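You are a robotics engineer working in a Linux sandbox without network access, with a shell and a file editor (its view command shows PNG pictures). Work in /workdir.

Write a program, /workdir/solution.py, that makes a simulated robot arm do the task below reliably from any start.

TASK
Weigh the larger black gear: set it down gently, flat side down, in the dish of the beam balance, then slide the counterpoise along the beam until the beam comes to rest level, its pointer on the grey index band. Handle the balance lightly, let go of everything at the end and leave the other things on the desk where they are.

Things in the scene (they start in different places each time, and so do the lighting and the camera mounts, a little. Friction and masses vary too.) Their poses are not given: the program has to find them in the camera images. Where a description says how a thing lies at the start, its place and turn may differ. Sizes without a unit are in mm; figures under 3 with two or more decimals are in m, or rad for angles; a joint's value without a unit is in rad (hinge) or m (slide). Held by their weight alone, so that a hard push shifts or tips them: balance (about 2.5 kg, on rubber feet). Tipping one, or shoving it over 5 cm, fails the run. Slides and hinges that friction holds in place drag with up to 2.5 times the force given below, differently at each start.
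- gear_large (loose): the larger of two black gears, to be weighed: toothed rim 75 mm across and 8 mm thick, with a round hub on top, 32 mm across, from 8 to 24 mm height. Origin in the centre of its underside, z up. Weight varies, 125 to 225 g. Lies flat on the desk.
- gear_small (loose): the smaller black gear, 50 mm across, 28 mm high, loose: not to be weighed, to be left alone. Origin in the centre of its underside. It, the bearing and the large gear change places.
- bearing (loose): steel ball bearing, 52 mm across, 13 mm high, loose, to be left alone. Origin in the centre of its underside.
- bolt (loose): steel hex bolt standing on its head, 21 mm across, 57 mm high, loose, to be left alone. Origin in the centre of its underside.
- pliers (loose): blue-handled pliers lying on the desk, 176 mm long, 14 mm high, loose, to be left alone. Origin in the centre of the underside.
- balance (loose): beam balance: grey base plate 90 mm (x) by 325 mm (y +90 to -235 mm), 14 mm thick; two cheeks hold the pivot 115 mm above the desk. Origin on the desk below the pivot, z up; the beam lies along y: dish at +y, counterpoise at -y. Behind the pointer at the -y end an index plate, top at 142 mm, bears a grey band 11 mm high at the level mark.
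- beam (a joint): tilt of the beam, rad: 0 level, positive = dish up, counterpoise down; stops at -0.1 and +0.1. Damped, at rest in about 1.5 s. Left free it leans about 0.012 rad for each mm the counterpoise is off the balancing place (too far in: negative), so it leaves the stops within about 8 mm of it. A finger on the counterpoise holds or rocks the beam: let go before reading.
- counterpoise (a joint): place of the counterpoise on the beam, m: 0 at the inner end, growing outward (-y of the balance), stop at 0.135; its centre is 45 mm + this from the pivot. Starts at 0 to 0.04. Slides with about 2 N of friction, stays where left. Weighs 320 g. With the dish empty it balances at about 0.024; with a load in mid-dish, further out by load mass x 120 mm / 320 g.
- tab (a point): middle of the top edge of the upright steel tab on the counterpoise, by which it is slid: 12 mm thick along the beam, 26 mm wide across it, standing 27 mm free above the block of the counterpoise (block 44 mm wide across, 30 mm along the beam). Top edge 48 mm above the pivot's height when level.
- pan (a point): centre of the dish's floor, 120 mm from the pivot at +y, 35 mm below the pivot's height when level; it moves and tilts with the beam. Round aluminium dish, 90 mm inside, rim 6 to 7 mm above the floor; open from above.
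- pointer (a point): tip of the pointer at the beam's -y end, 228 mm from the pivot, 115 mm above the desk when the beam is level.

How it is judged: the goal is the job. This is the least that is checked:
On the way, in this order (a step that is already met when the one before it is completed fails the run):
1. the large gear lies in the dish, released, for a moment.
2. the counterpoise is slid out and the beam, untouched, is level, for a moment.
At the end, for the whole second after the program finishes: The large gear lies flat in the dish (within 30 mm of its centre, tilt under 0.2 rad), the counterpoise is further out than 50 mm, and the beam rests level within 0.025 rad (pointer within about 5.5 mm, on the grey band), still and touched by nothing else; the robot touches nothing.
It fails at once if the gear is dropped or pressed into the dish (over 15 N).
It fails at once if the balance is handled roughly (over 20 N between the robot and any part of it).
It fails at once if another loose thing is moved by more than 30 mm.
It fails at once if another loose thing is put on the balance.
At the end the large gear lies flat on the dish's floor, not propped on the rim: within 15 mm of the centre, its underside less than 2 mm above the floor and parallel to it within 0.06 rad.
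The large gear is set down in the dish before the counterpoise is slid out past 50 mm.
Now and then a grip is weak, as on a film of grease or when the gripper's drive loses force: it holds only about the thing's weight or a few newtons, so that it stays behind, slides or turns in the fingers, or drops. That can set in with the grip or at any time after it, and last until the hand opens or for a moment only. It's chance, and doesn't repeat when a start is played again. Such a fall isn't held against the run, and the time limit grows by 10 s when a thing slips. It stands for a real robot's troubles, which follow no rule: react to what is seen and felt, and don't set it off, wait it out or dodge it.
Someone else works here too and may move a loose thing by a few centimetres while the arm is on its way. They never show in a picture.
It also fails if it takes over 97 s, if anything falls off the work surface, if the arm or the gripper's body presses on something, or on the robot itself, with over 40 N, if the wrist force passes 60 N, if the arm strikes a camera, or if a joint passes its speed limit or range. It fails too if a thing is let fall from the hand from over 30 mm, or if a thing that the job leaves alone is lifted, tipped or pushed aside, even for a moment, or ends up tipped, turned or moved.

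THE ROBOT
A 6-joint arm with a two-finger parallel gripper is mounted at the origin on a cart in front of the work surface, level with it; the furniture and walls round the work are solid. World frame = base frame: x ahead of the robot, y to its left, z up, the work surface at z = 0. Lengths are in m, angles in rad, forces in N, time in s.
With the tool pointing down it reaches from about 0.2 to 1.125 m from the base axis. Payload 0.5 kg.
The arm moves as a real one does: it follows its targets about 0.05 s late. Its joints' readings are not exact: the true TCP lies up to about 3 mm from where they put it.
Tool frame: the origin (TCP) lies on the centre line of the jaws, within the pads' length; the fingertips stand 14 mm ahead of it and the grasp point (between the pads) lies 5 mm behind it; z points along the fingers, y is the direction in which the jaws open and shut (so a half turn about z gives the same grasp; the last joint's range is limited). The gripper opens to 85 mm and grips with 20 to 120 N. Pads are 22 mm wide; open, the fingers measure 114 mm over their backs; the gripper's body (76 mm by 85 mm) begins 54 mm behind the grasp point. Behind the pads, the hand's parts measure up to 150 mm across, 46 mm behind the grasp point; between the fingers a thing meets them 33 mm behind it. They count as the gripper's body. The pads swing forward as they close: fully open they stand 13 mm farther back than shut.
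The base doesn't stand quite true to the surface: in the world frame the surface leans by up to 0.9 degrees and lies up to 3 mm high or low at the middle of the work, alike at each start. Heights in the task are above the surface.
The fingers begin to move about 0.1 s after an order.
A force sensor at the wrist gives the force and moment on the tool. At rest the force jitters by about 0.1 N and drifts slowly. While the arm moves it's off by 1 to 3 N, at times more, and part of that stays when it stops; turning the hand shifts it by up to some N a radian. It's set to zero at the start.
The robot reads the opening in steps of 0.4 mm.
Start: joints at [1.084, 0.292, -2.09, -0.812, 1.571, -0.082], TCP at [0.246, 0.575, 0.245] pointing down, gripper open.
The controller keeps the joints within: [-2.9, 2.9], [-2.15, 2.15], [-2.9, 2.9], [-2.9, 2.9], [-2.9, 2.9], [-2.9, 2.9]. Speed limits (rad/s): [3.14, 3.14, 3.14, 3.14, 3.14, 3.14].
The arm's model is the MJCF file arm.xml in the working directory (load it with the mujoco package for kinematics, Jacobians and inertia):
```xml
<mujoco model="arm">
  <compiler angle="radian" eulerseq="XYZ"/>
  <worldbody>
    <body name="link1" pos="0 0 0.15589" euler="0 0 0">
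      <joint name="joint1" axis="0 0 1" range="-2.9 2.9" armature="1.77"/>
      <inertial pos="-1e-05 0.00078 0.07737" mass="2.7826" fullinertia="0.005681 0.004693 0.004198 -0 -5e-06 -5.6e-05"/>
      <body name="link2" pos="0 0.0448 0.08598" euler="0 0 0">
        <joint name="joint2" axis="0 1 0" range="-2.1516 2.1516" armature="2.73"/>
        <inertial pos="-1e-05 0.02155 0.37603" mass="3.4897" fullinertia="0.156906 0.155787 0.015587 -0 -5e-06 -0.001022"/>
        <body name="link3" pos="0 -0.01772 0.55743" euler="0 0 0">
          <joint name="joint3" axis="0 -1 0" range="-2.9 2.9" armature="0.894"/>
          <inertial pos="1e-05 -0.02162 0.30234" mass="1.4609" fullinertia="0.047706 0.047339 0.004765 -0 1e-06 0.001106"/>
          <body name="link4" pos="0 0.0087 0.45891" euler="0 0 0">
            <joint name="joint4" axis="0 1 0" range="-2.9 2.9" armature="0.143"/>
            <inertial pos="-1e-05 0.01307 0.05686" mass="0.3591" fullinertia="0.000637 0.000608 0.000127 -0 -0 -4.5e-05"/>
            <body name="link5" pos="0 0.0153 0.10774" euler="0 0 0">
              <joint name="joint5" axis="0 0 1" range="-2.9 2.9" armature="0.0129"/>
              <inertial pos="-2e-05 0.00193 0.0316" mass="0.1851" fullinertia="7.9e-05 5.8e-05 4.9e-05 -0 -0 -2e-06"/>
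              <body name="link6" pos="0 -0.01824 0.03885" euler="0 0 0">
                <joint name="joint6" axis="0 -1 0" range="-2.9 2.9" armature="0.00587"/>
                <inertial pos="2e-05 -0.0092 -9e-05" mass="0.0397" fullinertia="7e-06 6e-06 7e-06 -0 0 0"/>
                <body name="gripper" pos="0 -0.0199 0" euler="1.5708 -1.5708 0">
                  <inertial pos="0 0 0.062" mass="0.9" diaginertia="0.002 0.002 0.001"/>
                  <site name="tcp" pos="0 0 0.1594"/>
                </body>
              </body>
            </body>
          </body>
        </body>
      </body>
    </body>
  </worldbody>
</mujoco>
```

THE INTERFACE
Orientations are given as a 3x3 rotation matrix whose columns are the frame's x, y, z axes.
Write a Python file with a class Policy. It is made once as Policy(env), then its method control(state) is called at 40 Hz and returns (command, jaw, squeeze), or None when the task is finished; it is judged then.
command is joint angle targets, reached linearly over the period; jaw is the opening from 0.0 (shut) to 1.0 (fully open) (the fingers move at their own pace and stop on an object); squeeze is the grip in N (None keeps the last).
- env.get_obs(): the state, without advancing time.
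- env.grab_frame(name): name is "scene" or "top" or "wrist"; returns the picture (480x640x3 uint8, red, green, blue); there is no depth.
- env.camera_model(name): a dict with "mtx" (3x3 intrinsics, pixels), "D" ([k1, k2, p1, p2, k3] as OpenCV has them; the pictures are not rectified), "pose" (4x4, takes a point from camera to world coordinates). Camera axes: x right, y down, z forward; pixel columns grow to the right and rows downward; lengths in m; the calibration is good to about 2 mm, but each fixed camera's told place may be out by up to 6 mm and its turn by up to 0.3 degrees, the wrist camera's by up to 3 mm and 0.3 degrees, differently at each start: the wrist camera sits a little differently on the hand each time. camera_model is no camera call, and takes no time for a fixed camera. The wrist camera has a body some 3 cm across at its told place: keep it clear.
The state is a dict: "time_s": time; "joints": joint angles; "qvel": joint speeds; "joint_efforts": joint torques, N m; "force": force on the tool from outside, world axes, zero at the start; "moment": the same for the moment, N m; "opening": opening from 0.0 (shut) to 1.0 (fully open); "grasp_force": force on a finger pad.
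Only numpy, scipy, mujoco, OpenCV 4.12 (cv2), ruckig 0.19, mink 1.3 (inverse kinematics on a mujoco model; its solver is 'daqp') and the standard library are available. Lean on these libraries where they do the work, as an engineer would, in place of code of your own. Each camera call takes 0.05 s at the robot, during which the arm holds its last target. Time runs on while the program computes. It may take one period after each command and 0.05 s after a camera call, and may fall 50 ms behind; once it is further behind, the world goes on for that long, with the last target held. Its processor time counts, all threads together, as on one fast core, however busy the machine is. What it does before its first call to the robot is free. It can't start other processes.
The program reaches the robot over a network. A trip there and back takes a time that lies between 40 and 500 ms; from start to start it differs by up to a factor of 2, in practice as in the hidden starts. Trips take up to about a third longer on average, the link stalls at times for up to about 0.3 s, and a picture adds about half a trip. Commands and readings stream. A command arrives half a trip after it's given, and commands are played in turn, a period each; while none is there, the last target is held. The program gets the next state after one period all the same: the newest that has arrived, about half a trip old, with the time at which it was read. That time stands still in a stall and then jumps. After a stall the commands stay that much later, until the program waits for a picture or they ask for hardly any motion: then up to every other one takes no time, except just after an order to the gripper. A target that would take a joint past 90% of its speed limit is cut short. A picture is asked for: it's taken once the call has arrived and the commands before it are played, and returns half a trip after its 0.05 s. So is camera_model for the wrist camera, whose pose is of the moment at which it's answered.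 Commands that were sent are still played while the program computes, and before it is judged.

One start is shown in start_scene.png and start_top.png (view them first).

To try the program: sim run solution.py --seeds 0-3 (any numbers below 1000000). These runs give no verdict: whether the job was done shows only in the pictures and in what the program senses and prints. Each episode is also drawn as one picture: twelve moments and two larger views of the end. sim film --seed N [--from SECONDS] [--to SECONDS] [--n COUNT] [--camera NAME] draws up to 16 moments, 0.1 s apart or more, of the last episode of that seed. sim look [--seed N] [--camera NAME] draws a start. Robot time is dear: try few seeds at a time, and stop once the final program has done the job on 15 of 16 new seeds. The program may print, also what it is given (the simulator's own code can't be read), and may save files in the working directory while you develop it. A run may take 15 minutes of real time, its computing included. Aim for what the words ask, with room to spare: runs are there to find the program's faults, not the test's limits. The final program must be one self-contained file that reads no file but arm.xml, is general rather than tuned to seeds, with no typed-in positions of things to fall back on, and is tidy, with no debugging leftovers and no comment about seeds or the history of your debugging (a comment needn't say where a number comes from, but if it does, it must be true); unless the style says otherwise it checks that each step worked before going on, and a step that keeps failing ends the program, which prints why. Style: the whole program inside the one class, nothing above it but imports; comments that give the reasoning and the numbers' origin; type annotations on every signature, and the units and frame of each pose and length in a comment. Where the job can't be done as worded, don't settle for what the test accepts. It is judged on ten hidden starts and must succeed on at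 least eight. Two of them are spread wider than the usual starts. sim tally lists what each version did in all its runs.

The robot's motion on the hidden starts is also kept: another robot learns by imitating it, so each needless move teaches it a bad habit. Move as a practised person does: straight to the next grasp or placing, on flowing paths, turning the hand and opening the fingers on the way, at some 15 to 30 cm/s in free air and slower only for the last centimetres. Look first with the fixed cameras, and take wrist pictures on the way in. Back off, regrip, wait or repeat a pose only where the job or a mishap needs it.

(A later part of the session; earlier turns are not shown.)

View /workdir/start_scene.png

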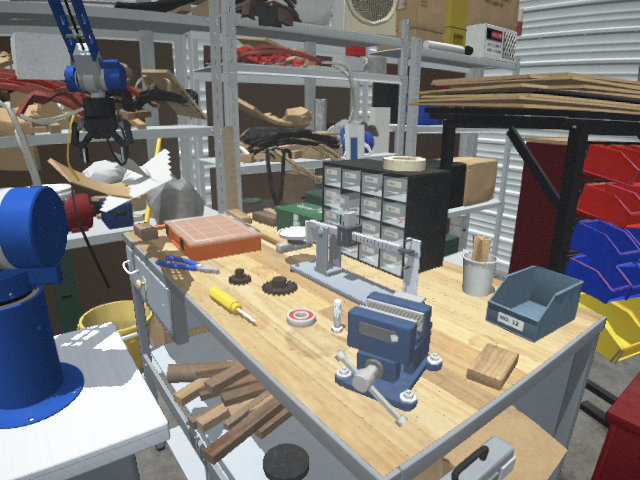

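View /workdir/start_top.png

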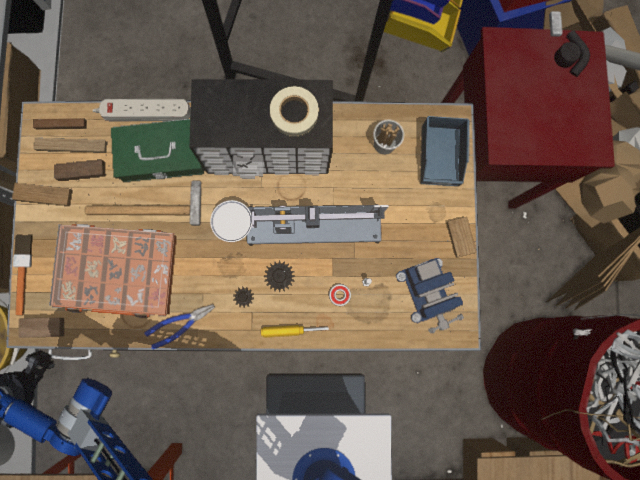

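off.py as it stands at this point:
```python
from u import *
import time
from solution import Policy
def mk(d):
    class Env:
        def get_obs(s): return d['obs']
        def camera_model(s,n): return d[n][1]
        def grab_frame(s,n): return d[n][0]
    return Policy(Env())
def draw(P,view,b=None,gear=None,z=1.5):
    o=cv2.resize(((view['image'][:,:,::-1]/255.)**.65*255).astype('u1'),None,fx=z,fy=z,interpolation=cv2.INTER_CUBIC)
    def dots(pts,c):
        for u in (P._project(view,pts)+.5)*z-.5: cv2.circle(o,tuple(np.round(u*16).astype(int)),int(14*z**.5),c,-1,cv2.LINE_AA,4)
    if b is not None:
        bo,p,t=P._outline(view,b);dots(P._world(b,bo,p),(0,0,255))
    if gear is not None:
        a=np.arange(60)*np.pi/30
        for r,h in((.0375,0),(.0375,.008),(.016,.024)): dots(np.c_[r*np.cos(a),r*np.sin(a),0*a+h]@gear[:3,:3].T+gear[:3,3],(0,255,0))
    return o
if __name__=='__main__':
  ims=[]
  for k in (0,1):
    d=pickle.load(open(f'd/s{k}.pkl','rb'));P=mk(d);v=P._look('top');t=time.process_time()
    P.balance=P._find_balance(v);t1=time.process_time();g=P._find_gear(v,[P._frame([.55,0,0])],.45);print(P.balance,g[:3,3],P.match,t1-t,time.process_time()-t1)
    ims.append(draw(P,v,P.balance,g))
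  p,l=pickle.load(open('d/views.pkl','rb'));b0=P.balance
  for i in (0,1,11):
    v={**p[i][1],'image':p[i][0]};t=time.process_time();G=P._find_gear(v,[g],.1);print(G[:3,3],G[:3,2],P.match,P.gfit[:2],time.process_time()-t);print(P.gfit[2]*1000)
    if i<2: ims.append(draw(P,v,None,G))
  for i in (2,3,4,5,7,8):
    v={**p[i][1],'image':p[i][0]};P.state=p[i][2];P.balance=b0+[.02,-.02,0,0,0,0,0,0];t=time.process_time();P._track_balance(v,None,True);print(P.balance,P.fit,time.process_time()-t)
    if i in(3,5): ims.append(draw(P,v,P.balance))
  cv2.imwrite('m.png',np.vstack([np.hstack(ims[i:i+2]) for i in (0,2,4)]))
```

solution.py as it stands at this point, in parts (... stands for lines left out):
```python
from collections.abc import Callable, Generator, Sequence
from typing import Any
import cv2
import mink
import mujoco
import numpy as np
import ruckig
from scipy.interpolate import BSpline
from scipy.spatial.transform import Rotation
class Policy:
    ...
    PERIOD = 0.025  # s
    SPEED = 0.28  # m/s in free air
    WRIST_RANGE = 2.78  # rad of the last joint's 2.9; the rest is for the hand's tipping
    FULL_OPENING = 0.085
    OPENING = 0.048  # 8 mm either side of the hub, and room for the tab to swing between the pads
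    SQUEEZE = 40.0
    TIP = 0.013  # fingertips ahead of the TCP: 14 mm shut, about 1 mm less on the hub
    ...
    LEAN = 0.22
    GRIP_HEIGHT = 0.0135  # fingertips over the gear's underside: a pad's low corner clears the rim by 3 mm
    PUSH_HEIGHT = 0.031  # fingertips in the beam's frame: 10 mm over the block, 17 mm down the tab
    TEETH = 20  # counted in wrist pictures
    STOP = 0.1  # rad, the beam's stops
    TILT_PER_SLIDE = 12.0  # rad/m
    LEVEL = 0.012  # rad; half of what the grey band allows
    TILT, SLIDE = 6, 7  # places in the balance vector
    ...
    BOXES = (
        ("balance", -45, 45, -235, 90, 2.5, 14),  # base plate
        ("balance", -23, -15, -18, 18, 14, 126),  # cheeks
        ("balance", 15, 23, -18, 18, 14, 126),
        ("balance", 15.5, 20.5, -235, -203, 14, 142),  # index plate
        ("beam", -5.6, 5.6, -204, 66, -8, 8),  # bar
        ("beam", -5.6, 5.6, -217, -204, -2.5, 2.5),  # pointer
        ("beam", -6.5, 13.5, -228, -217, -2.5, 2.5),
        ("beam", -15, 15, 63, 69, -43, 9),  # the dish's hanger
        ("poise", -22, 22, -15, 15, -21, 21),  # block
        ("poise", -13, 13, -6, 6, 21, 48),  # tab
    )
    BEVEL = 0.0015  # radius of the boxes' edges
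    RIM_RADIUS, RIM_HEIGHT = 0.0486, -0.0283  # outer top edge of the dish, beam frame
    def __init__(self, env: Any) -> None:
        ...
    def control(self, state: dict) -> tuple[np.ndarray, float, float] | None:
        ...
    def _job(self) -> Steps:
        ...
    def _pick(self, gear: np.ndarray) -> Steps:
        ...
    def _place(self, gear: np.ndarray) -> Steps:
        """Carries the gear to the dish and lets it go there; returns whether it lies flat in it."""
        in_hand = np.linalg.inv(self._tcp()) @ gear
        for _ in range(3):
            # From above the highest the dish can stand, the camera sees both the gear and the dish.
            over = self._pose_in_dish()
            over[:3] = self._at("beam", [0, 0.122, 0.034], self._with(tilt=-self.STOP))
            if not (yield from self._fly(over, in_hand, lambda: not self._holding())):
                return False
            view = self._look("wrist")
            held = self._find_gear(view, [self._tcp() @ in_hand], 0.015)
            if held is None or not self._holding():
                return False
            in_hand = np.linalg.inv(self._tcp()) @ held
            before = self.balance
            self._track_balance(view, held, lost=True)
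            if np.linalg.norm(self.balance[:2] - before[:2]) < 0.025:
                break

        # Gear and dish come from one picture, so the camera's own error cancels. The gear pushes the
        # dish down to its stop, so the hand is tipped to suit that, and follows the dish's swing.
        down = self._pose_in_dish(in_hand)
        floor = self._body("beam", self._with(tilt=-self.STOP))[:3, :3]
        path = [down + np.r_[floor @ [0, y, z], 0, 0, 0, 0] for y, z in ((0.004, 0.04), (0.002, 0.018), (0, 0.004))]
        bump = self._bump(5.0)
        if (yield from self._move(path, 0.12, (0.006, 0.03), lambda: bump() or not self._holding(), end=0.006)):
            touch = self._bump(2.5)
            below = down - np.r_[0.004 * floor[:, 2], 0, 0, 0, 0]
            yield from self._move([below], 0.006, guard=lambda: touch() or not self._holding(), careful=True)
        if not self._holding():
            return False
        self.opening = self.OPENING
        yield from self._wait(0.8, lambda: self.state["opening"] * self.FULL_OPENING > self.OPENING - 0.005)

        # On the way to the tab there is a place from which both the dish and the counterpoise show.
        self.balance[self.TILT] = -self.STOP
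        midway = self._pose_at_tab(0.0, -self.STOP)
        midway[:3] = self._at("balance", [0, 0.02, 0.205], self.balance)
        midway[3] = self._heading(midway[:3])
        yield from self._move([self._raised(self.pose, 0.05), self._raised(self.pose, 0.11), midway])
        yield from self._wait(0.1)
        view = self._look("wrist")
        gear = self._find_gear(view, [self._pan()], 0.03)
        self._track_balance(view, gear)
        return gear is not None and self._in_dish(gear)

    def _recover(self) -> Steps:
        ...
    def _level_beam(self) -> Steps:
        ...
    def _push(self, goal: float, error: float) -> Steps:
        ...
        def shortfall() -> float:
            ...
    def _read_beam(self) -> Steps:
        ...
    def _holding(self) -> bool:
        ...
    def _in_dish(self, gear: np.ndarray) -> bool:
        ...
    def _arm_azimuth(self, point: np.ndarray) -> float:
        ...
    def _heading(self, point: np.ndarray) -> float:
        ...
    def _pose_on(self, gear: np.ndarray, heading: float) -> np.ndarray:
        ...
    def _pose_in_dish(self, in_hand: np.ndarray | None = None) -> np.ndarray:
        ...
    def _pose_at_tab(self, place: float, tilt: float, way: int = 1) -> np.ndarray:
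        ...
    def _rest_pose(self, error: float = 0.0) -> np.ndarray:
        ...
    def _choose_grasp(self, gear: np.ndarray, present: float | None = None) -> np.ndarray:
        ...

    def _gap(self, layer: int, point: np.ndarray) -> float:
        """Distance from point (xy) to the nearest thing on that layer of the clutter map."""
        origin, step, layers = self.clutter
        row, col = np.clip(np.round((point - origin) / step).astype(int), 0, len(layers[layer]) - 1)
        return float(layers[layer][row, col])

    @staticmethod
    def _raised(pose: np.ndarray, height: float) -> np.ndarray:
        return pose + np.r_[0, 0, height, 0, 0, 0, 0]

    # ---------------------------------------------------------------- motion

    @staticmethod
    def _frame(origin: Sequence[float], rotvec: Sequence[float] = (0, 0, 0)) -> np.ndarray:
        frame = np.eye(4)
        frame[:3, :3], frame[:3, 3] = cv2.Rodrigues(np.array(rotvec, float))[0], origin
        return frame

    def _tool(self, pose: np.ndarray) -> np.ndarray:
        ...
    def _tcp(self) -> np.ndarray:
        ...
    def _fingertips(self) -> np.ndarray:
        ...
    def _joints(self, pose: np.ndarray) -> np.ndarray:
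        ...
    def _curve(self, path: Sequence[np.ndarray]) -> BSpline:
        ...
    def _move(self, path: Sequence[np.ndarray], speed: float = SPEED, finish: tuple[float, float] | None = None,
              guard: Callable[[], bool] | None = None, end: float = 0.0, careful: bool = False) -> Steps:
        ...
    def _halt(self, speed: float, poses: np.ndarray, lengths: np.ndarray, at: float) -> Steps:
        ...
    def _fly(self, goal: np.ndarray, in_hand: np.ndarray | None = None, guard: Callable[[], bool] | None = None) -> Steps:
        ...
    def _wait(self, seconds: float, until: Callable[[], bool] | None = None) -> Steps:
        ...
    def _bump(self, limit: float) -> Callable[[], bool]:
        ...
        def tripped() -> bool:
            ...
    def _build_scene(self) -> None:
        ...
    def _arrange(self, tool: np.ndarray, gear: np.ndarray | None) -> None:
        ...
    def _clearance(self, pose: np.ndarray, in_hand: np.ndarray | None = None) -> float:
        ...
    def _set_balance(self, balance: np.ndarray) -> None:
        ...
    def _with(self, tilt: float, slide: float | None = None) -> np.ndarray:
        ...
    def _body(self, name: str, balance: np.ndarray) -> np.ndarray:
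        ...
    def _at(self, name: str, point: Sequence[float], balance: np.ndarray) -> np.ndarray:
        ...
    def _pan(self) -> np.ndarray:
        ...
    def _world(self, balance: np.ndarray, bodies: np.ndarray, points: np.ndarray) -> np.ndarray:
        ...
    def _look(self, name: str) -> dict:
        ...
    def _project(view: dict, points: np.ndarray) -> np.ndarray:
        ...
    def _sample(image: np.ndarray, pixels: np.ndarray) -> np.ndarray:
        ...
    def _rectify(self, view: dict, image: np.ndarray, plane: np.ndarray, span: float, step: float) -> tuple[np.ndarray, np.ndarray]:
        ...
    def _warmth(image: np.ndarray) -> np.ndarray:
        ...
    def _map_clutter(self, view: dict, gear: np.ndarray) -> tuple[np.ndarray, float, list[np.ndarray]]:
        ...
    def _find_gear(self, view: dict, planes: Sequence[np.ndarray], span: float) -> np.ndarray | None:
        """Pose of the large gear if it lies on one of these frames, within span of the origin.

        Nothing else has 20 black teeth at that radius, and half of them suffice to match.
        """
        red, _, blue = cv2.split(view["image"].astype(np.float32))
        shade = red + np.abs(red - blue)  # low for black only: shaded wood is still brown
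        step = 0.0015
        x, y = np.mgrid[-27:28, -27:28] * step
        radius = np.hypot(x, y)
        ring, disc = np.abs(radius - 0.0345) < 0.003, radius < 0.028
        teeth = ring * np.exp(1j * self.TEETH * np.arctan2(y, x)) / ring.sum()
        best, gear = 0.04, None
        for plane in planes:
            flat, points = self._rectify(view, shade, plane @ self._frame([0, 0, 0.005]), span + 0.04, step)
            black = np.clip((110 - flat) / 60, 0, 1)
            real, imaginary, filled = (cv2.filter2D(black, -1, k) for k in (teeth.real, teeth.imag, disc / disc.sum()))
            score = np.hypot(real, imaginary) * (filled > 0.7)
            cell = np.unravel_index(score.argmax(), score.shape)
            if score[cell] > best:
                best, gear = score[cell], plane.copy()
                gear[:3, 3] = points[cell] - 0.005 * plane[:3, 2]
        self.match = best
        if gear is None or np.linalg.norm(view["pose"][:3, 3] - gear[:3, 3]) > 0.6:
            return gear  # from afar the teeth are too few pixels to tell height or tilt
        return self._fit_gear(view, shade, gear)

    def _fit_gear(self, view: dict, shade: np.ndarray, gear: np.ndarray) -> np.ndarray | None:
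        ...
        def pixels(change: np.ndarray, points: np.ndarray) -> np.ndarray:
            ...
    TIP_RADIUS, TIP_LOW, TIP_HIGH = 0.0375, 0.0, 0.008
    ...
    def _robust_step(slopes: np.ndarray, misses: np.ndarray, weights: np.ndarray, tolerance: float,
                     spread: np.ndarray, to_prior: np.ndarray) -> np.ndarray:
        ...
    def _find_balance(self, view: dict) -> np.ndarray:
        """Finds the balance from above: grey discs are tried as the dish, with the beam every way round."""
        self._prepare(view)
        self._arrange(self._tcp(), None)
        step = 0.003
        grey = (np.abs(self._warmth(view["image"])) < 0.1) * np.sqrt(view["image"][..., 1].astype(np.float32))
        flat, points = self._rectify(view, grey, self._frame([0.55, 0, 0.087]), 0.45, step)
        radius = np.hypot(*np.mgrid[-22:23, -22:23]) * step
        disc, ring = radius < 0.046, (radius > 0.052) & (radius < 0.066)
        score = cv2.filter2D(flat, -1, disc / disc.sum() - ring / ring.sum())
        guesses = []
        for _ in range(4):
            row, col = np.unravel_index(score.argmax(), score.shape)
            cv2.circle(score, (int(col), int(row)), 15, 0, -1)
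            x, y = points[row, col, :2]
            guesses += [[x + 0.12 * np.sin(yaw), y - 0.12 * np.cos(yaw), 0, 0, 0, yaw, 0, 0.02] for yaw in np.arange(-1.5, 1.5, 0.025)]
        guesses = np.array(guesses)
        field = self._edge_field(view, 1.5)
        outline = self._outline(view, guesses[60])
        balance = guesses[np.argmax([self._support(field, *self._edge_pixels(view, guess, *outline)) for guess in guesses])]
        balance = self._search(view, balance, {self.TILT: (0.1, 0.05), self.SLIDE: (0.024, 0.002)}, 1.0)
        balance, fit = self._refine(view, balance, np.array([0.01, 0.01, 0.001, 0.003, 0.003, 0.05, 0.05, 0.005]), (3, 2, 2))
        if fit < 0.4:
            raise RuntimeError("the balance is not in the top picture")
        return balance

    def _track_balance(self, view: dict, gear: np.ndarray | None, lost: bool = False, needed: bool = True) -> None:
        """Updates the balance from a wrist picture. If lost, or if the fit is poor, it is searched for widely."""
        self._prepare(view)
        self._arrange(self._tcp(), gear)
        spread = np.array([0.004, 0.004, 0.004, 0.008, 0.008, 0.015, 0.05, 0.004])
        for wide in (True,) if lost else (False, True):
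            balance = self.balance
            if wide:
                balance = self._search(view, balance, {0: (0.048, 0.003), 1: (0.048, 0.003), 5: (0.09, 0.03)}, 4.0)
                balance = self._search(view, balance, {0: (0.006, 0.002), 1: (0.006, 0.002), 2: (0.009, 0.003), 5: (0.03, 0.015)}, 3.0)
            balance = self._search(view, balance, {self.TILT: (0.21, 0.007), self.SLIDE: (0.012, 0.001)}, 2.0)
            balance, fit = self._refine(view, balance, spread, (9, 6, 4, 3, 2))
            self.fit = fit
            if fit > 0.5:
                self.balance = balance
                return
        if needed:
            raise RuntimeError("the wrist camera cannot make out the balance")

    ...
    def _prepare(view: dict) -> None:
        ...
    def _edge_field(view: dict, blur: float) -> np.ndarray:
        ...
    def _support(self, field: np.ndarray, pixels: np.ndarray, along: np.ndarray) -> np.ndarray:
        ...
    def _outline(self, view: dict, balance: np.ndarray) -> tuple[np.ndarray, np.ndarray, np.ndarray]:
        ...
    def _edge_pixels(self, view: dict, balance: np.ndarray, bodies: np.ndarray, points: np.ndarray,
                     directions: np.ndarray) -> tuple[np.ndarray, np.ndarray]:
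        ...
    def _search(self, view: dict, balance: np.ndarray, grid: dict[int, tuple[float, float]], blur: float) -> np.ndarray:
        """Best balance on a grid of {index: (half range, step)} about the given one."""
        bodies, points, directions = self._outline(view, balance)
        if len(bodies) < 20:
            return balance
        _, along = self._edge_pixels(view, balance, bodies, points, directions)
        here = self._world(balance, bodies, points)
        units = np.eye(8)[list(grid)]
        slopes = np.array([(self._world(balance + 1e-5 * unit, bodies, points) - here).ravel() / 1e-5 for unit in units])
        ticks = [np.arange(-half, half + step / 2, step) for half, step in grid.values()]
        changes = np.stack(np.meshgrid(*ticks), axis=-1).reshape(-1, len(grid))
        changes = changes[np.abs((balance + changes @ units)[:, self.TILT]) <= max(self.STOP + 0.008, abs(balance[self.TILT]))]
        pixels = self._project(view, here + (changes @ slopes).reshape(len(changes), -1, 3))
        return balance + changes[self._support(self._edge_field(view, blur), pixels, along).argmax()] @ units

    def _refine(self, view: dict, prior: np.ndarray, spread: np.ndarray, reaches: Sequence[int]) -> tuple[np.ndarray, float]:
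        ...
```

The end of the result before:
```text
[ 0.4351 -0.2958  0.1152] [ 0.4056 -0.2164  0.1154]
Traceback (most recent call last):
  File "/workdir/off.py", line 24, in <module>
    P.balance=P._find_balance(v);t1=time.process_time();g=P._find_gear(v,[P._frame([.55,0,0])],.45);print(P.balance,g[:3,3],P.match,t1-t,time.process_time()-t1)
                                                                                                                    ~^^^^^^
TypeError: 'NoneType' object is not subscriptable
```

```bash
cd /workdir; cat > t3.py <<'E'
from off import *
d=pickle.load(open('d/s0.pkl','rb'));P=mk(d)
ims=[d['top'][0],pickle.load(open('d/s1.pkl','rb'))['top'][0]]+[cv2.imread(f'pics/look_{i}.png')[:,:,::-1].copy() for i in (2,3,*range(6,18))]
step=.0015
x,y=np.mgrid[-27:28,-27:28]*step;r=np.hypot(x,y);ring,disc=abs(r-.0345)<.003,r<.028
teeth=ring*np.exp(20j*np.arctan2(y,x))/ring.sum()
for im in ims:
    v={**d['top'][1],'image':im};R,_,B=cv2.split(im.astype('f4'));sh=R+abs(R-B)
    flat,pts=P._rectify(v,sh,P._frame([.55,0,.005]),.49,step)
    bl=np.clip((200-flat)/150,0,1)
    a,b,f=(cv2.filter2D(bl,-1,k) for k in (teeth.real,teeth.imag,disc/disc.sum()))
    s=np.hypot(a,b)*(f>.8);c=np.unravel_index(s.argmax(),s.shape);m=s[c];cv2.circle(s,(int(c[1]),int(c[0])),25,0,-1)
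    print(pts[c],m,s.max(),f[c],flat[c[0]-12:c[0]+12,c[1]-12:c[1]+12].mean(),end=' ')
    try: print(P._find_balance(v))
    except Exception as e: print(e)
E
python3 t3.py
```

```text
[0.4575 0.0425 0.005 ] 0.1285207 0.032086957 0.9781251 48.304214 [ 0.6049  0.1215  0.0002  0.0001  0.0022 -0.0301 -0.0103  0.0132]
[0.4155 0.074  0.005 ] 0.12422192 0.028033482 0.9788704 49.820965 [ 0.5782  0.0496  0.0003  0.0019  0.006  -0.3117 -0.0002 -0.0033]
[0.453 0.14  0.005] 0.112268604 0.03038368 0.97980666 46.646473 [ 0.6126  0.0333 -0.0007 -0.0004  0.0022  0.0098 -0.0997  0.0183]
[0.4755 0.215  0.005 ] 0.13124608 0.030722674 0.973742 50.589714 [ 0.5973  0.0644 -0.0006 -0.      0.0029  0.2565  0.0379  0.0359]
[0.3885 0.0515 0.005 ] 0.08552726 0.030377625 0.9449051 55.55377 [ 0.5556  0.0312 -0.0003  0.      0.0063  0.0936  0.0542  0.0372]
[0.489  0.1565 0.005 ] 0.09306552 0.028983733 0.9438125 54.932983 [ 0.6079  0.0189 -0.0002 -0.0005  0.004   0.1082 -0.1558  0.0084]
[0.4425 0.167  0.005 ] 0.11397307 0.02514001 0.811726 77.801544 [ 0.5674  0.0584 -0.0005 -0.0002  0.0025  0.1024 -0.1504  0.003 ]
[0.5175 0.2315 0.005 ] 0.15443245 0.030399147 0.99313927 43.600334 [ 0.5533  0.0227 -0.0001  0.0014  0.0004  0.157   0.0061  0.0254]
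[ 0.4335 -0.0085  0.005 ] 0.07214455 0.03100563 0.91782296 58.458008 [ 0.546   0.08    0.0002 -0.0019  0.0085  0.157  -0.1282  0.0048]
[ 0.456  -0.0475  0.005 ] 0.12447893 0.029968886 0.96602905 50.687973 [ 0.5965  0.0148 -0.0002 -0.0011  0.0044  0.3021 -0.0365  0.0279]
[0.72   0.4565 0.005 ] 0.024579778 0.023446357 0.81017256 74.07169 [ 0.5522  0.1135 -0.0003 -0.0008  0.0012  0.4087 -0.0905  0.0073]
[0.4635 0.242  0.005 ] 0.10064745 0.029246274 0.99457526 41.374252 [ 0.5641  0.0091 -0.0002 -0.0013  0.0074  0.1958 -0.0613  0.022 ]
[ 0.486  -0.0925  0.005 ] 0.124656856 0.026945302 0.9641202 51.599937 [ 0.5581  0.1374 -0.0003 -0.0007  0.0024  0.3677  0.004   0.0357]
[ 0.429 -0.007  0.005] 0.11832802 0.024455646 0.85160613 71.52715 [ 0.5496  0.0047  0.0002 -0.002   0.0031  0.3038  0.0743  0.0377]
[ 0.4605 -0.0025  0.005 ] 0.12727681 0.027808988 0.96779096 51.053764 [ 0.5927  0.0642  0.0002 -0.0008  0.0075 -0.0429 -0.0581  0.0211]
[0.7455 0.3755 0.005 ] 0.022744305 0.02236708 0.8335472 77.19989 [ 0.5651  0.0543  0.0001 -0.0018  0.0087  0.0496 -0.1126  0.0182]
```

```bash
cd /workdir; python3 - <<'E'
s=open('solution.py').read()
s=s.replace('''        ring, disc = np.abs(radius - 0.0345) < 0.003, radius < 0.028
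''','''        ring, disc, around = np.abs(radius - 0.0345) < 0.003, radius < 0.028, radius > 0.039
''')
s=s.replace('''            black = np.clip((110 - flat) / 60, 0, 1)
            real, imaginary, filled = (cv2.filter2D(black, -1, k) for k in (teeth.real, teeth.imag, disc / disc.sum()))
            score = np.hypot(real, imaginary) * (filled > 0.7)
''','''            kernels = teeth.real, teeth.imag, around / around.sum() - disc / disc.sum()
            real, imaginary, darker = (cv2.filter2D(np.log(flat + 20), -1, kernel) for kernel in kernels)
            score = np.hypot(real, imaginary) * (darker > 0.2)
''').replace("best, gear = 0.04, None","best, gear = 0.06, None")
s=s.replace('''        balance = self._search(view, balance, {self.TILT: (0.1, 0.05), self.SLIDE: (0.024, 0.002)}, 1.0)
        balance, fit = self._refine(view, balance, np.array([0.01, 0.01, 0.001, 0.003, 0.003, 0.05, 0.05, 0.005]), (3, 2, 2))
''','''        balance = self._search(view, balance, {self.SLIDE: (0.03, 0.002)}, 1.0)
        # Tilt hardly shows from above, but with the dish empty it follows from the counterpoise.
        balance[self.TILT] = np.clip(self.TILT_PER_SLIDE * (balance[self.SLIDE] - 0.024), -self.STOP, self.STOP)
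        balance, fit = self._refine(view, balance, np.array([0.01, 0.01, 0.001, 0.002, 0.002, 0.05, 0.005, 0.005]), (3, 2, 2))
        self.fit = fit
''')
open('solution.py','w').write(s)
s=open('t3.py').read()
s=s.replace("np.clip((200-flat)/150,0,1)","np.log(flat+20)").replace("disc/disc.sum()","(r>.039)/(r>.039).sum()-disc/disc.sum()").replace("f>.8","f>.2").replace("print(P._find_balance(v))","print(P._find_balance(v),P.fit)")
open('t3.py','w').write(s)
E
export OMP_NUM_THREADS=1 OPENBLAS_NUM_THREADS=1; python3 t3.py; python3 off.py
```

View /workdir/m.png

```text
[0.4575 0.0425 0.005 ] 0.18192942 0.08341259 1.4022474 48.304214 [ 0.605   0.1161  0.0001  0.0004  0.0006 -0.0336 -0.0979  0.0089] 0.5786787271499634
[0.4155 0.074  0.005 ] 0.20348668 0.08207623 1.3543497 49.820965 [ 0.5783  0.0485 -0.      0.0008  0.003  -0.3171 -0.1018 -0.0054] 0.5919305086135864
[0.453 0.14  0.005] 0.18734948 0.07565864 1.4555953 46.646473 [ 0.6127  0.0334 -0.0007 -0.0001  0.001   0.0097 -0.1007  0.0183] 0.7375288009643555
[0.4755 0.215  0.005 ] 0.16058695 0.08215839 1.320688 50.589714 [ 0.5973  0.064  -0.001  -0.      0.0017  0.2619  0.098   0.0359] 0.7280439734458923
[0.39   0.0515 0.005 ] 0.1995601 0.088036194 1.4112265 55.48493 [ 0.5557  0.0305 -0.0006  0.0001  0.0032  0.0962  0.0978  0.0372] 0.8226364850997925
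[0.489  0.1565 0.005 ] 0.14930017 0.082677886 1.3639828 54.932983 [ 0.6082  0.017  -0.0001 -0.0007  0.0026  0.1128 -0.1043  0.0056] 0.6067797541618347
[0.4425 0.167  0.005 ] 0.14277928 0.07767971 1.0168846 77.801544 [ 0.5676  0.0574 -0.0005 -0.0002  0.0017  0.1076 -0.1048  0.0016] 0.6494417190551758
[0.5175 0.2315 0.005 ] 0.22107944 0.08479526 1.2987057 43.600334 [ 0.5532  0.0233  0.      0.0004  0.0002  0.1556 -0.0219  0.0262] 0.8629364967346191
[ 0.4335 -0.0085  0.005 ] 0.1718716 0.08631657 1.3638587 58.458008 [ 0.547   0.0706  0.     -0.0006  0.0027  0.1733 -0.1008 -0.0046] 0.4675198197364807
[ 0.456  -0.0475  0.005 ] 0.17509681 0.08476897 1.3554586 50.687973 [ 0.5971  0.0131 -0.0004 -0.001   0.0026  0.3069  0.0448  0.0277] 0.6792991757392883
[0.4485 0.0095 0.005 ] 0.10116902 0.07863493 1.0013473 83.978 [ 0.5521  0.114  -0.0002 -0.0002  0.0006  0.408  -0.1005  0.0079] 0.6841897368431091
[0.4635 0.242  0.005 ] 0.16976574 0.0766418 1.3753667 41.374252 [ 0.5643  0.0088 -0.0004 -0.0006  0.0032  0.1954 -0.0492  0.0216] 0.6309357285499573
[ 0.486  -0.0925  0.005 ] 0.18600413 0.081696525 1.270289 51.599937 [ 0.5582  0.1364 -0.0006 -0.0006  0.0014  0.3769  0.0969  0.0348] 0.5743722319602966
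[ 0.429 -0.007  0.005] 0.17692494 0.077593416 1.0281347 71.52715 [ 0.5497  0.0044  0.0002 -0.0011  0.0019  0.3049  0.0995  0.0379] 0.7689319252967834
[ 0.459  -0.0025  0.005 ] 0.21158995 0.08989609 1.339912 51.263203 [ 0.5935  0.0641 -0.     -0.0006  0.0032 -0.0374 -0.0492  0.0207] 0.5944766998291016
[ 0.429 -0.007  0.005] 0.1911494 0.07941774 0.9740661 93.6641 [ 0.5653  0.0542 -0.     -0.0009  0.004   0.0491 -0.1026  0.018 ] 0.7615988254547119
[ 0.605   0.1161  0.0001  0.0004  0.0006 -0.0336 -0.0979  0.0089] [0.4575 0.0425 0.    ] 0.18192942 0.20815466000000005 0.17698858000000006
[ 0.6162  0.0765 -0.     -0.0003  0.0001 -0.296  -0.0998  0.0044] [0.45   0.0905 0.    ] 0.21085106 0.19401225899999996 0.15382928299999987
[ 0.4445  0.0883 -0.    ] [0.0212 0.0243 0.9995] 0.37972304 (array([-0.0005, -0.0002, -0.    , -0.0243,  0.0212]), np.int64(20)) 0.046083398000000164
[ 0.1  0.1 -0.1 -0.1 -0.3 -0.1  0.3  0.1  0.1  0.1 -0.1 -0.1 -0.1  0.1  0.1  0.1  0.1 -0.3  0.1  0.1]
[0.4447 0.089  0.    ] [0.0195 0.0221 0.9996] 0.364621 (array([ 0.0012,  0.0005,  0.    , -0.0221,  0.0195]), np.int64(19)) 0.03417741399999996
[ 0.1  0.1 -0.1  0.1 -0.1 -0.1  0.1  0.1  0.1  0.1  0.1 -0.1 -0.1  0.1  0.1  0.1 -0.1 -0.3 -0.   0.1]
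[0.4446 0.0868 0.0006] [-0.0072  0.0138  0.9999] 0.4152474 (array([-0.0004, -0.0002,  0.0006, -0.0138, -0.0072]), np.int64(20)) 0.03975199400000018
[ 0.1  0.1  0.1 -0.1  0.1  0.3  0.1  0.1 -0.1  0.1  0.3  0.1 -0.3  0.1 -0.1 -0.1  0.1  0.3 -0.1 -0.3]
[ 0.6123  0.0735 -0.0004 -0.0197  0.009  -0.2932 -0.0994  0.0057] 0.8151498436927795 0.4278071859999999
[ 0.6117  0.0738 -0.0001 -0.018   0.0083 -0.293  -0.1017 -0.0076] 0.7288729548454285 0.2586961419999998
[ 0.6115  0.0738 -0.0025 -0.0158  0.0113 -0.2954 -0.101   0.0052] 0.7818511128425598 0.4635904230000003
[ 0.6113  0.0738 -0.0027 -0.0165  0.0084 -0.2978 -0.1049  0.0043] 0.6994534134864807 0.511323215
[ 0.61    0.0742 -0.0038 -0.0121  0.0165 -0.3003 -0.1035  0.0046] 0.7715275287628174 0.35998678800000006
[ 0.6117  0.074  -0.0014 -0.0109  0.0119 -0.2971 -0.1048  0.0048] 0.7669543027877808 0.48862776200000013
```

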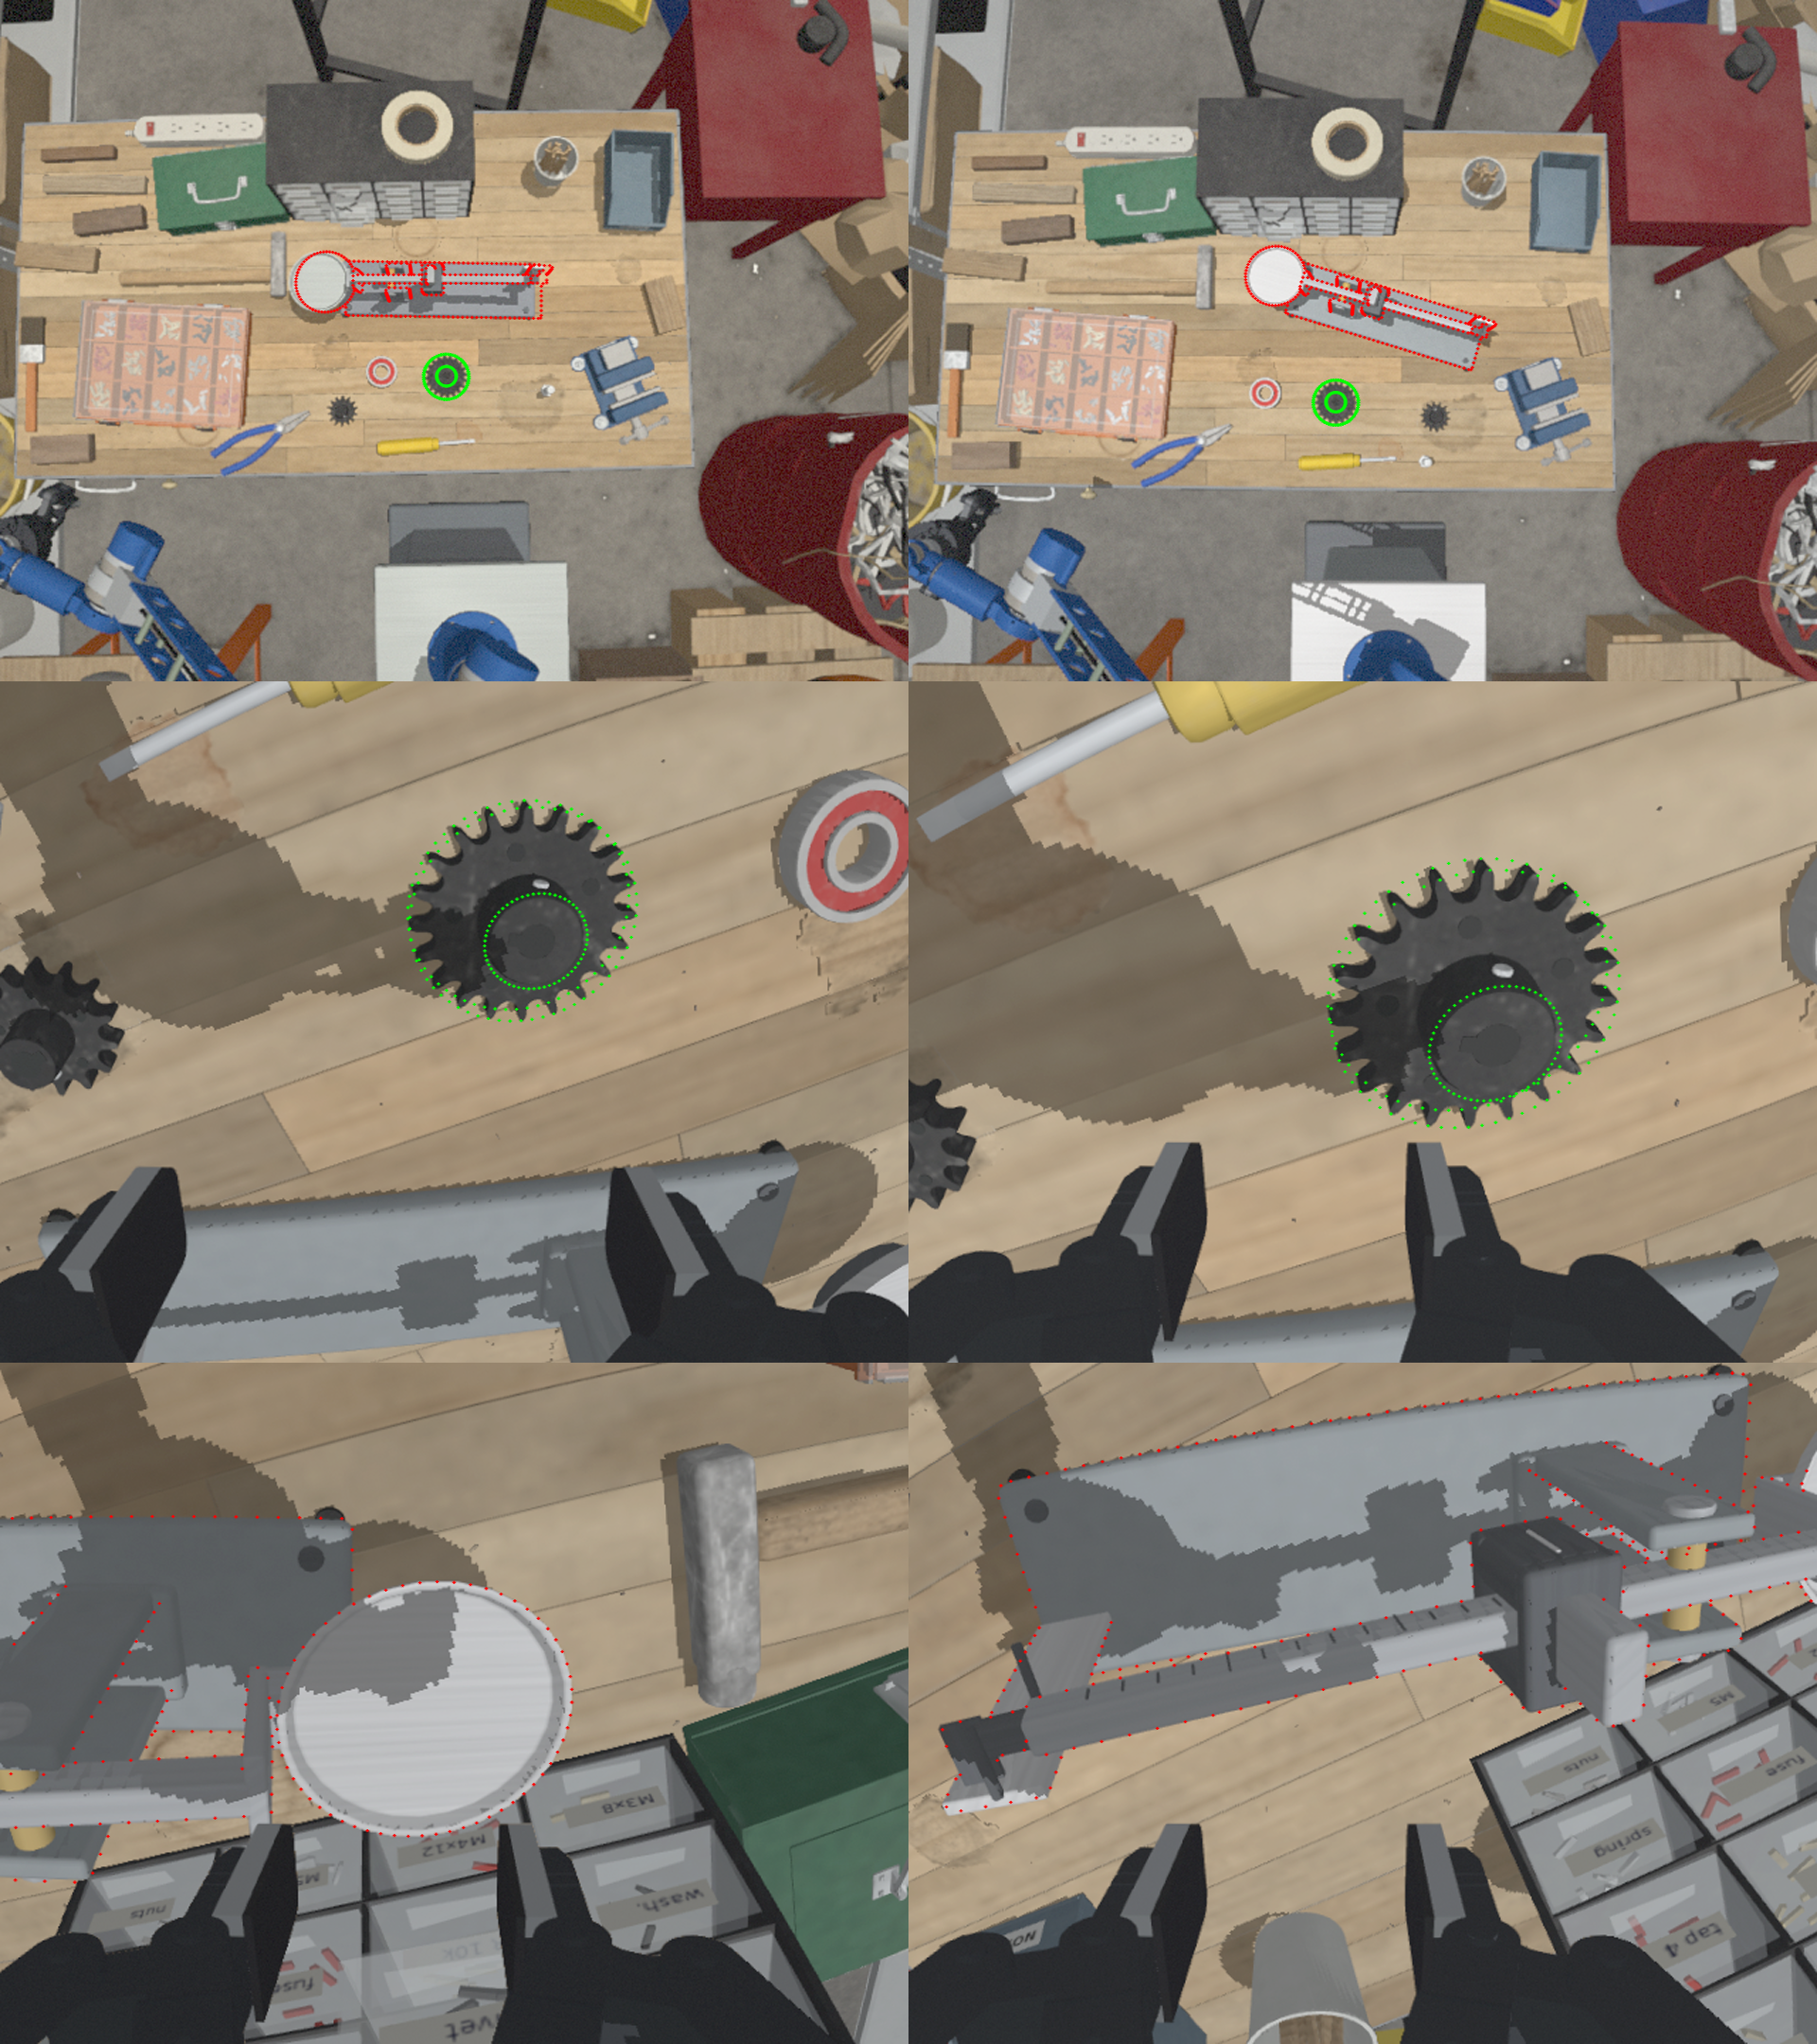

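```bash
cd /workdir; python3 - <<'E'
s=open('solution.py').read()
def rep(a,b):
    global s
    assert a in s,a
    s=s.replace(a,b)
rep("score = np.hypot(real, imaginary) * (darker > 0.2)","score = np.hypot(real, imaginary) * np.clip(darker, 0, 1)")
rep("{self.SLIDE: (0.03, 0.002)}, 1.0)","{0: (0.004, 0.002), 1: (0.012, 0.002), self.SLIDE: (0.024, 0.002)}, 1.0)")
a=s.index("    def _track_balance");b=s.index("    @staticmethod\n    def _prepare")
s=s[:a]+'''    def _track_balance(self, view: dict, gear: np.ndarray | None, doubt: float = 0.0, needed: bool = True) -> None:
        """Updates the balance, whose place is known to within doubt, from a wrist picture."""
        self._prepare(view)
        self._arrange(self._tcp(), gear)
        spread = np.array([0.004, 0.004, 0.004, 0.008, 0.008, 0.015, 0.05, 0.004])
        best, found = 0.5, None
        for half in (doubt, 0.054):  # a poor fit may mean that somebody has moved it
            balance = self.balance
            if half > 0.02:
                balance = self._search(view, balance, {0: (half, 0.003), 1: (half, 0.003), 5: (0.12, 0.03)}, 4.0)
            if half > 0:
                balance = self._search(view, balance, {0: (0.015, 0.003), 1: (0.015, 0.003), 2: (0.006, 0.003)}, 3.0)
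            balance = self._search(view, balance, {self.TILT: (0.21, 0.007), self.SLIDE: (0.012, 0.0015)}, 2.0)
            balance, fit = self._refine(view, balance, spread, (9, 6, 4, 3, 2))
            self.fit = fit
            if fit > best:
                best, found = fit, balance
            if best > 0.62:
                break
        if found is not None:
            self.balance = found
        elif needed:
            raise RuntimeError("the wrist camera cannot make out the balance")

'''+s[b:]
rep("self._track_balance(view, held, lost=True)","self._track_balance(view, held, doubt=0.015)")
rep('''        return balance + changes[self._support(self._edge_field(view, blur), pixels, along).argmax()] @ units''',
'''        # The small toll on change keeps what does not show in the picture as it was.
        toll = np.sum((changes / [half for half, _ in grid.values()]) ** 2, axis=1)
        return balance + changes[np.argmax(self._support(self._edge_field(view, blur), pixels, along) - 0.5 * toll)] @ units''')
open('solution.py','w').write(s)
s=open('t3.py').read().replace("(f>.2)","np.clip(f,0,1)");open('t3.py','w').write(s)
s=open('off.py').read().replace("b0+[.02,-.02,0,0,0,0,0,0]","b0+[.005,-.005,0,0,0,0,0,0]").replace("None,True","None,.015");open('off.py','w').write(s)
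E
export OMP_NUM_THREADS=1 OPENBLAS_NUM_THREADS=1; python3 t3.py; python3 off.py | tail -6
cat > tail.py <<'E'

import pickle
Base=Policy
class Policy(Base):
    def __init__(s,env):
        s.L=[];s.V=[];super().__init__(env)
    def say(s,*a):
        with np.printoptions(precision=4,suppress=True,linewidth=200): print(f"[{s.state['time_s']:.2f}]",*a)
    def _look(s,n):
        v=super()._look(n);s.V.append(dict(name=n,view={k:v[k] for k in('image','mtx','D','pose')},state=s.state,prior=s.balance.copy(),gear=None,bal=None));return v
    def _find_gear(s,v,pl,sp):
        s.gfit=(0,0);g=super()._find_gear(v,pl,sp);s.V[-1].update(gear=g,planes=pl,span=sp)
        s.say('gear',None if g is None else (g[:3,3],g[:2,2]),round(float(getattr(s,'match',0)),3),*s.gfit[:2]);return g
    def _find_balance(s,v):
        b=super()._find_balance(v);s.V[-1]['bal']=b.copy();s.say('top',b,round(getattr(s,'fit',0),2));return b
    def _track_balance(s,*a,**k):
        try: super()._track_balance(*a,**k)
        finally: s.V[-1]['bal']=s.balance.copy();s.say('bal',s.balance,round(getattr(s,'fit',0),2))
    def _in_dish(s,g):
        l=np.linalg.inv(s._pan())@g;s.say('in dish',l[:3,3]*1000,l[:2,2]);return super()._in_dish(g)
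    def _choose_grasp(s,*a):
        p=super()._choose_grasp(*a);s.say('grasp',p,'turn',s.turn,'room',round(s._clearance(p),3));return p
    def control(s,st):
        g=s.steps;ph=[]
        try: r=super().control(st)
        except Exception:
            import traceback;traceback.print_exc();print(traceback.format_exc());r=None
        while g is not None and g.gi_frame is not None: ph.append(g.gi_code.co_name);g=g.gi_yieldfrom
        s.L.append((st,s.pose.copy(),s.opening,'/'.join(ph[1:])))
        if r is None:
            sc=(s.env.grab_frame('scene'),s.env.camera_model('scene'))
            n='d/r%d.pkl'%(int(abs(s.V[0]['view']['pose'][0,3])*1e7)%10000);s.say('saved',n)
            pickle.dump(dict(L=s.L,V=s.V,mount=s.mount,scene=sc),open(n,'wb'))
        return r
E
cat > go.sh <<'E'
cat solution.py tail.py > dev.py; sim run dev.py --seeds $1
E
sh go.sh 0
```

```text
[0.4575 0.0425 0.005 ] 0.18192942 0.05603276 1.4022474 48.304214 [ 0.6055  0.127   0.      0.0001  0.0011 -0.034  -0.0933  0.0198] 0.78962641954422
[0.4155 0.074  0.005 ] 0.20348668 0.056380924 1.3543497 49.820965 [ 0.5813  0.0572 -0.0005  0.0005  0.0032 -0.3169 -0.1043  0.0038] 0.7221840023994446
[0.453 0.14  0.005] 0.18734948 0.055784456 1.4555953 46.646473 [ 0.6126  0.0333 -0.0006 -0.0003  0.0018  0.0149 -0.0517  0.0173] 0.6418343186378479
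[0.4755 0.215  0.005 ] 0.16058695 0.052943747 1.320688 50.589714 [ 0.5973  0.064  -0.001  -0.      0.0017  0.2617  0.098   0.0357] 0.7339279651641846
[0.39   0.0515 0.005 ] 0.1995601 0.060765155 1.4112265 55.48493 [ 0.5557  0.0305 -0.0006  0.0001  0.0032  0.096   0.0978  0.037 ] 0.820148229598999
[0.489  0.1565 0.005 ] 0.14930017 0.05494154 1.3639828 54.932983 [ 0.6077  0.0199 -0.0002 -0.0004  0.0027  0.1156 -0.1033  0.0086] 0.6100823283195496
[0.4425 0.167  0.005 ] 0.14277928 0.052314233 1.0168846 77.801544 [ 0.5675  0.0582 -0.0007 -0.0005  0.0015  0.1087 -0.1046  0.0026] 0.6459799408912659
[0.5175 0.2315 0.005 ] 0.22107944 0.056877818 1.2987057 43.600334 [ 0.5533  0.0223 -0.0002  0.0006  0.0003  0.1577  0.0217  0.0253] 0.8543280959129333
[ 0.4335 -0.0085  0.005 ] 0.1718716 0.05849252 1.3638587 58.458008 [ 0.5469  0.0804 -0.0005 -0.0009  0.0029  0.1656 -0.105   0.0049] 0.6360076069831848
[ 0.456  -0.0475  0.005 ] 0.17509681 0.06008087 1.3554586 50.687973 [ 0.5971  0.0131 -0.0004 -0.001   0.0026  0.3069  0.0448  0.0277] 0.6792991757392883
[0.4485 0.0095 0.005 ] 0.10116902 0.057315387 1.0013473 83.978 [ 0.5517  0.1156 -0.0005 -0.0005  0.0009  0.4104 -0.1035  0.0096] 0.5683640241622925
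[0.4635 0.242  0.005 ] 0.16976574 0.058075555 1.3753667 41.374252 [ 0.5643  0.0088 -0.0004 -0.0006  0.0032  0.1954 -0.0492  0.0216] 0.6309357285499573
[ 0.486  -0.0925  0.005 ] 0.18600413 0.056106597 1.270289 51.599937 [ 0.5582  0.1362 -0.0006 -0.0007  0.0014  0.3765  0.0966  0.0344] 0.5552610754966736
[ 0.429 -0.007  0.005] 0.17692494 0.057613052 1.0281347 71.52715 [ 0.5497  0.0044  0.0002 -0.0011  0.0017  0.3047  0.0996  0.0357] 0.755600094795227
[ 0.459  -0.0025  0.005 ] 0.21158995 0.06723586 1.339912 51.263203 [ 0.5934  0.0637 -0.0003 -0.0007  0.0028 -0.0348 -0.0275  0.0196] 0.6336555480957031
[ 0.429 -0.007  0.005] 0.18619214 0.052532375 0.9740661 93.6641 [ 0.5653  0.0541 -0.0001 -0.001   0.0041  0.0503 -0.0993  0.0179] 0.7644003629684448
[ 0.6123  0.0735 -0.0004 -0.0199  0.009  -0.2934 -0.0993  0.0057] 0.8206998109817505 0.077243481
[ 0.6117  0.0738  0.     -0.0185  0.0081 -0.2936 -0.102   0.0045] 0.7412245869636536 0.06569600899999983
[ 0.6115  0.0738 -0.0024 -0.0161  0.0111 -0.2956 -0.1011  0.0052] 0.7856561541557312 0.08686363200000002
[ 0.6113  0.0738 -0.0027 -0.0166  0.0084 -0.2978 -0.1049  0.0043] 0.699436604976654 0.09129836299999994
[ 0.61    0.0742 -0.0038 -0.0122  0.0162 -0.3006 -0.1039  0.0046] 0.7713608145713806 0.07479619499999979
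[ 0.6117  0.074  -0.0014 -0.0112  0.012  -0.2973 -0.1047  0.0048] 0.7704582214355469 0.09060034200000011
seed 0: ran (4.82 s, 0.31 s of it while the program computed)
  peaks (forces smoothed over 0.04 s; joint_speed as a share of its limit): {'wrist_N': 0.84, 'joint_speed': 0.44}
  printed:
    Traceback (most recent call last):
      File "/workdir/dev.py", line 863, in control
        try: r=super().control(st)
               ~~~~~~~~~~~~~~~^^^^
      File "/workdir/dev.py", line 90, in control
        return next(self.steps), self.opening / self.FULL_OPENING, self.SQUEEZE
               ~~~~^^^^^^^^^^^^
      File "/workdir/dev.py", line 113, in _job
        gear = yield from self._pick(gear)
               ^^^^^^^^^^^^^^^^^^^^^^^^^^^
      File "/workdir/dev.py", line 138, in _pick
        if (yield from self._move(path, 0.16, (0.012, 0.05), self._bump(8.0))):
            ^^^^^^^^^^^^^^^^^^^^^^^^^^^^^^^^^^^^^^^^^^^^^^^^^^^^^^^^^^^^^^^^^
      File "/workdir/dev.py", line 412, in _move
        legs = [(total - finish[0], speed, finish[1])] * (total > 2 * finish[0]) + [(total, finish[1], end)]
               ~~~~~~~~~~~~~~~~~~~~~~~~~~~~~~~~~~~~~~~~^~~~~~~~~~~~~~~~~~~~~~~~~
    TypeError: can't multiply sequence by non-int of type 'numpy.bool'
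    [0.17] top [ 0.6162  0.0765 -0.     -0.0003  0.0001 -0.2961 -0.1001  0.0045] 0.83
    [0.17] gear (array([0.45  , 0.0905, 0.    ]), array([0., 0.])) 0.211 0 0
    [0.17] grasp [ 0.45    0.0905  0.0135  2.8455 -0.      0.      0.22  ] turn 1 room 0.03
    [3.35] gear (array([ 0.4439,  0.0888, -0.0001]), array([0.0208, 0.0132])) 0.375 [ 0.0004  0.0003 -0.0001 -0.0132  0.0208] 20
    [3.35] grasp [ 0.4442  0.089   0.0134  2.8455 -0.0132  0.0208  0.22  ] turn 1 room 0.03
    Traceback (most recent call last):
      File "/workdir/dev.py", line 863, in control
        try: r=super().control(st)
               ~~~~~~~~~~~~~~~^^^^
      File "/workdir/dev.py", line 90, in control
        return next(self.steps), self.opening / self.FULL_OPENING, self.SQUEEZE
               ~~~~^^^^^^^^^^^^
      File "/workdir/dev.py", line 113, in _job
        gear = yield from self._pick(gear)
               ^^^^^^^^^^^^^^^^^^^^^^^^^^^
      File "/workdir/dev.py", line 138, in _pick
        if (yield from self._move(path, 0.16, (0.012, 0.05), self._bump(8.0))):
            ^^^^^^^^^^^^^^^^^^^^^^^^^^^^^^^^^^^^^^^^^^^^^^^^^^^^^^^^^^^^^^^^^
      File "/workdir/dev.py", line 412, in _move
        legs = [(total - finish[0], speed, finish[1])] * (total > 2 * finish[0]) + [(total, finish[1], end)]
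               ~~~~~~~~~~~~~~~~~~~~~~~~~~~~~~~~~~~~~~~~^~~~~~~~~~~~~~~~~~~~~~~~~
    TypeError: can't multiply sequence by non-int of type 'numpy.bool'
    
    [3.35] saved d/r2984.pkl
seed 0 drawn, picture: /workdir/pics/film_4_0.png
1 run
```

```bash
cd /workdir; sed -i 's/\] \* (total > 2 \* finish\[0\]) + /] * bool(total > 2 * finish[0]) + /' solution.py; sed -i 's/traceback.print_exc();//' tail.py; sh go.sh 0
```

```text
seed 0: ran (8.02 s, 0.24 s of it while the program computed)
  peaks (forces smoothed over 0.04 s; joint_speed as a share of its limit): {'wrist_N': 9.33, 'joint_speed': 0.44}
  printed:
    [0.17] top [ 0.6162  0.0765 -0.     -0.0003  0.0001 -0.2961 -0.1001  0.0045] 0.83
    [0.17] gear (array([0.45  , 0.0905, 0.    ]), array([0., 0.])) 0.211 0 0
    [0.17] grasp [ 0.45    0.0905  0.0135  2.8455 -0.      0.      0.22  ] turn 1 room 0.03
    [3.30] gear (array([ 0.4436,  0.0888, -0.0002]), array([0.0234, 0.0094])) 0.378 [ 0.0001  0.0003 -0.0002 -0.0094  0.0234] 20
    [3.30] grasp [ 0.444   0.089   0.0133  2.8455 -0.0094  0.0234  0.22  ] turn 1 room 0.03
    [6.57] gear None 0.085 [-0.0042  0.0009  0.016  -0.0612 -0.1018] 5
    The gear is not where it should be; looking for it.
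    Giving up: the jaws hold something that does not look like the gear
    [6.57] saved d/r2984.pkl
seed 0 drawn, picture: /workdir/pics/film_5_0.png
1 run
```

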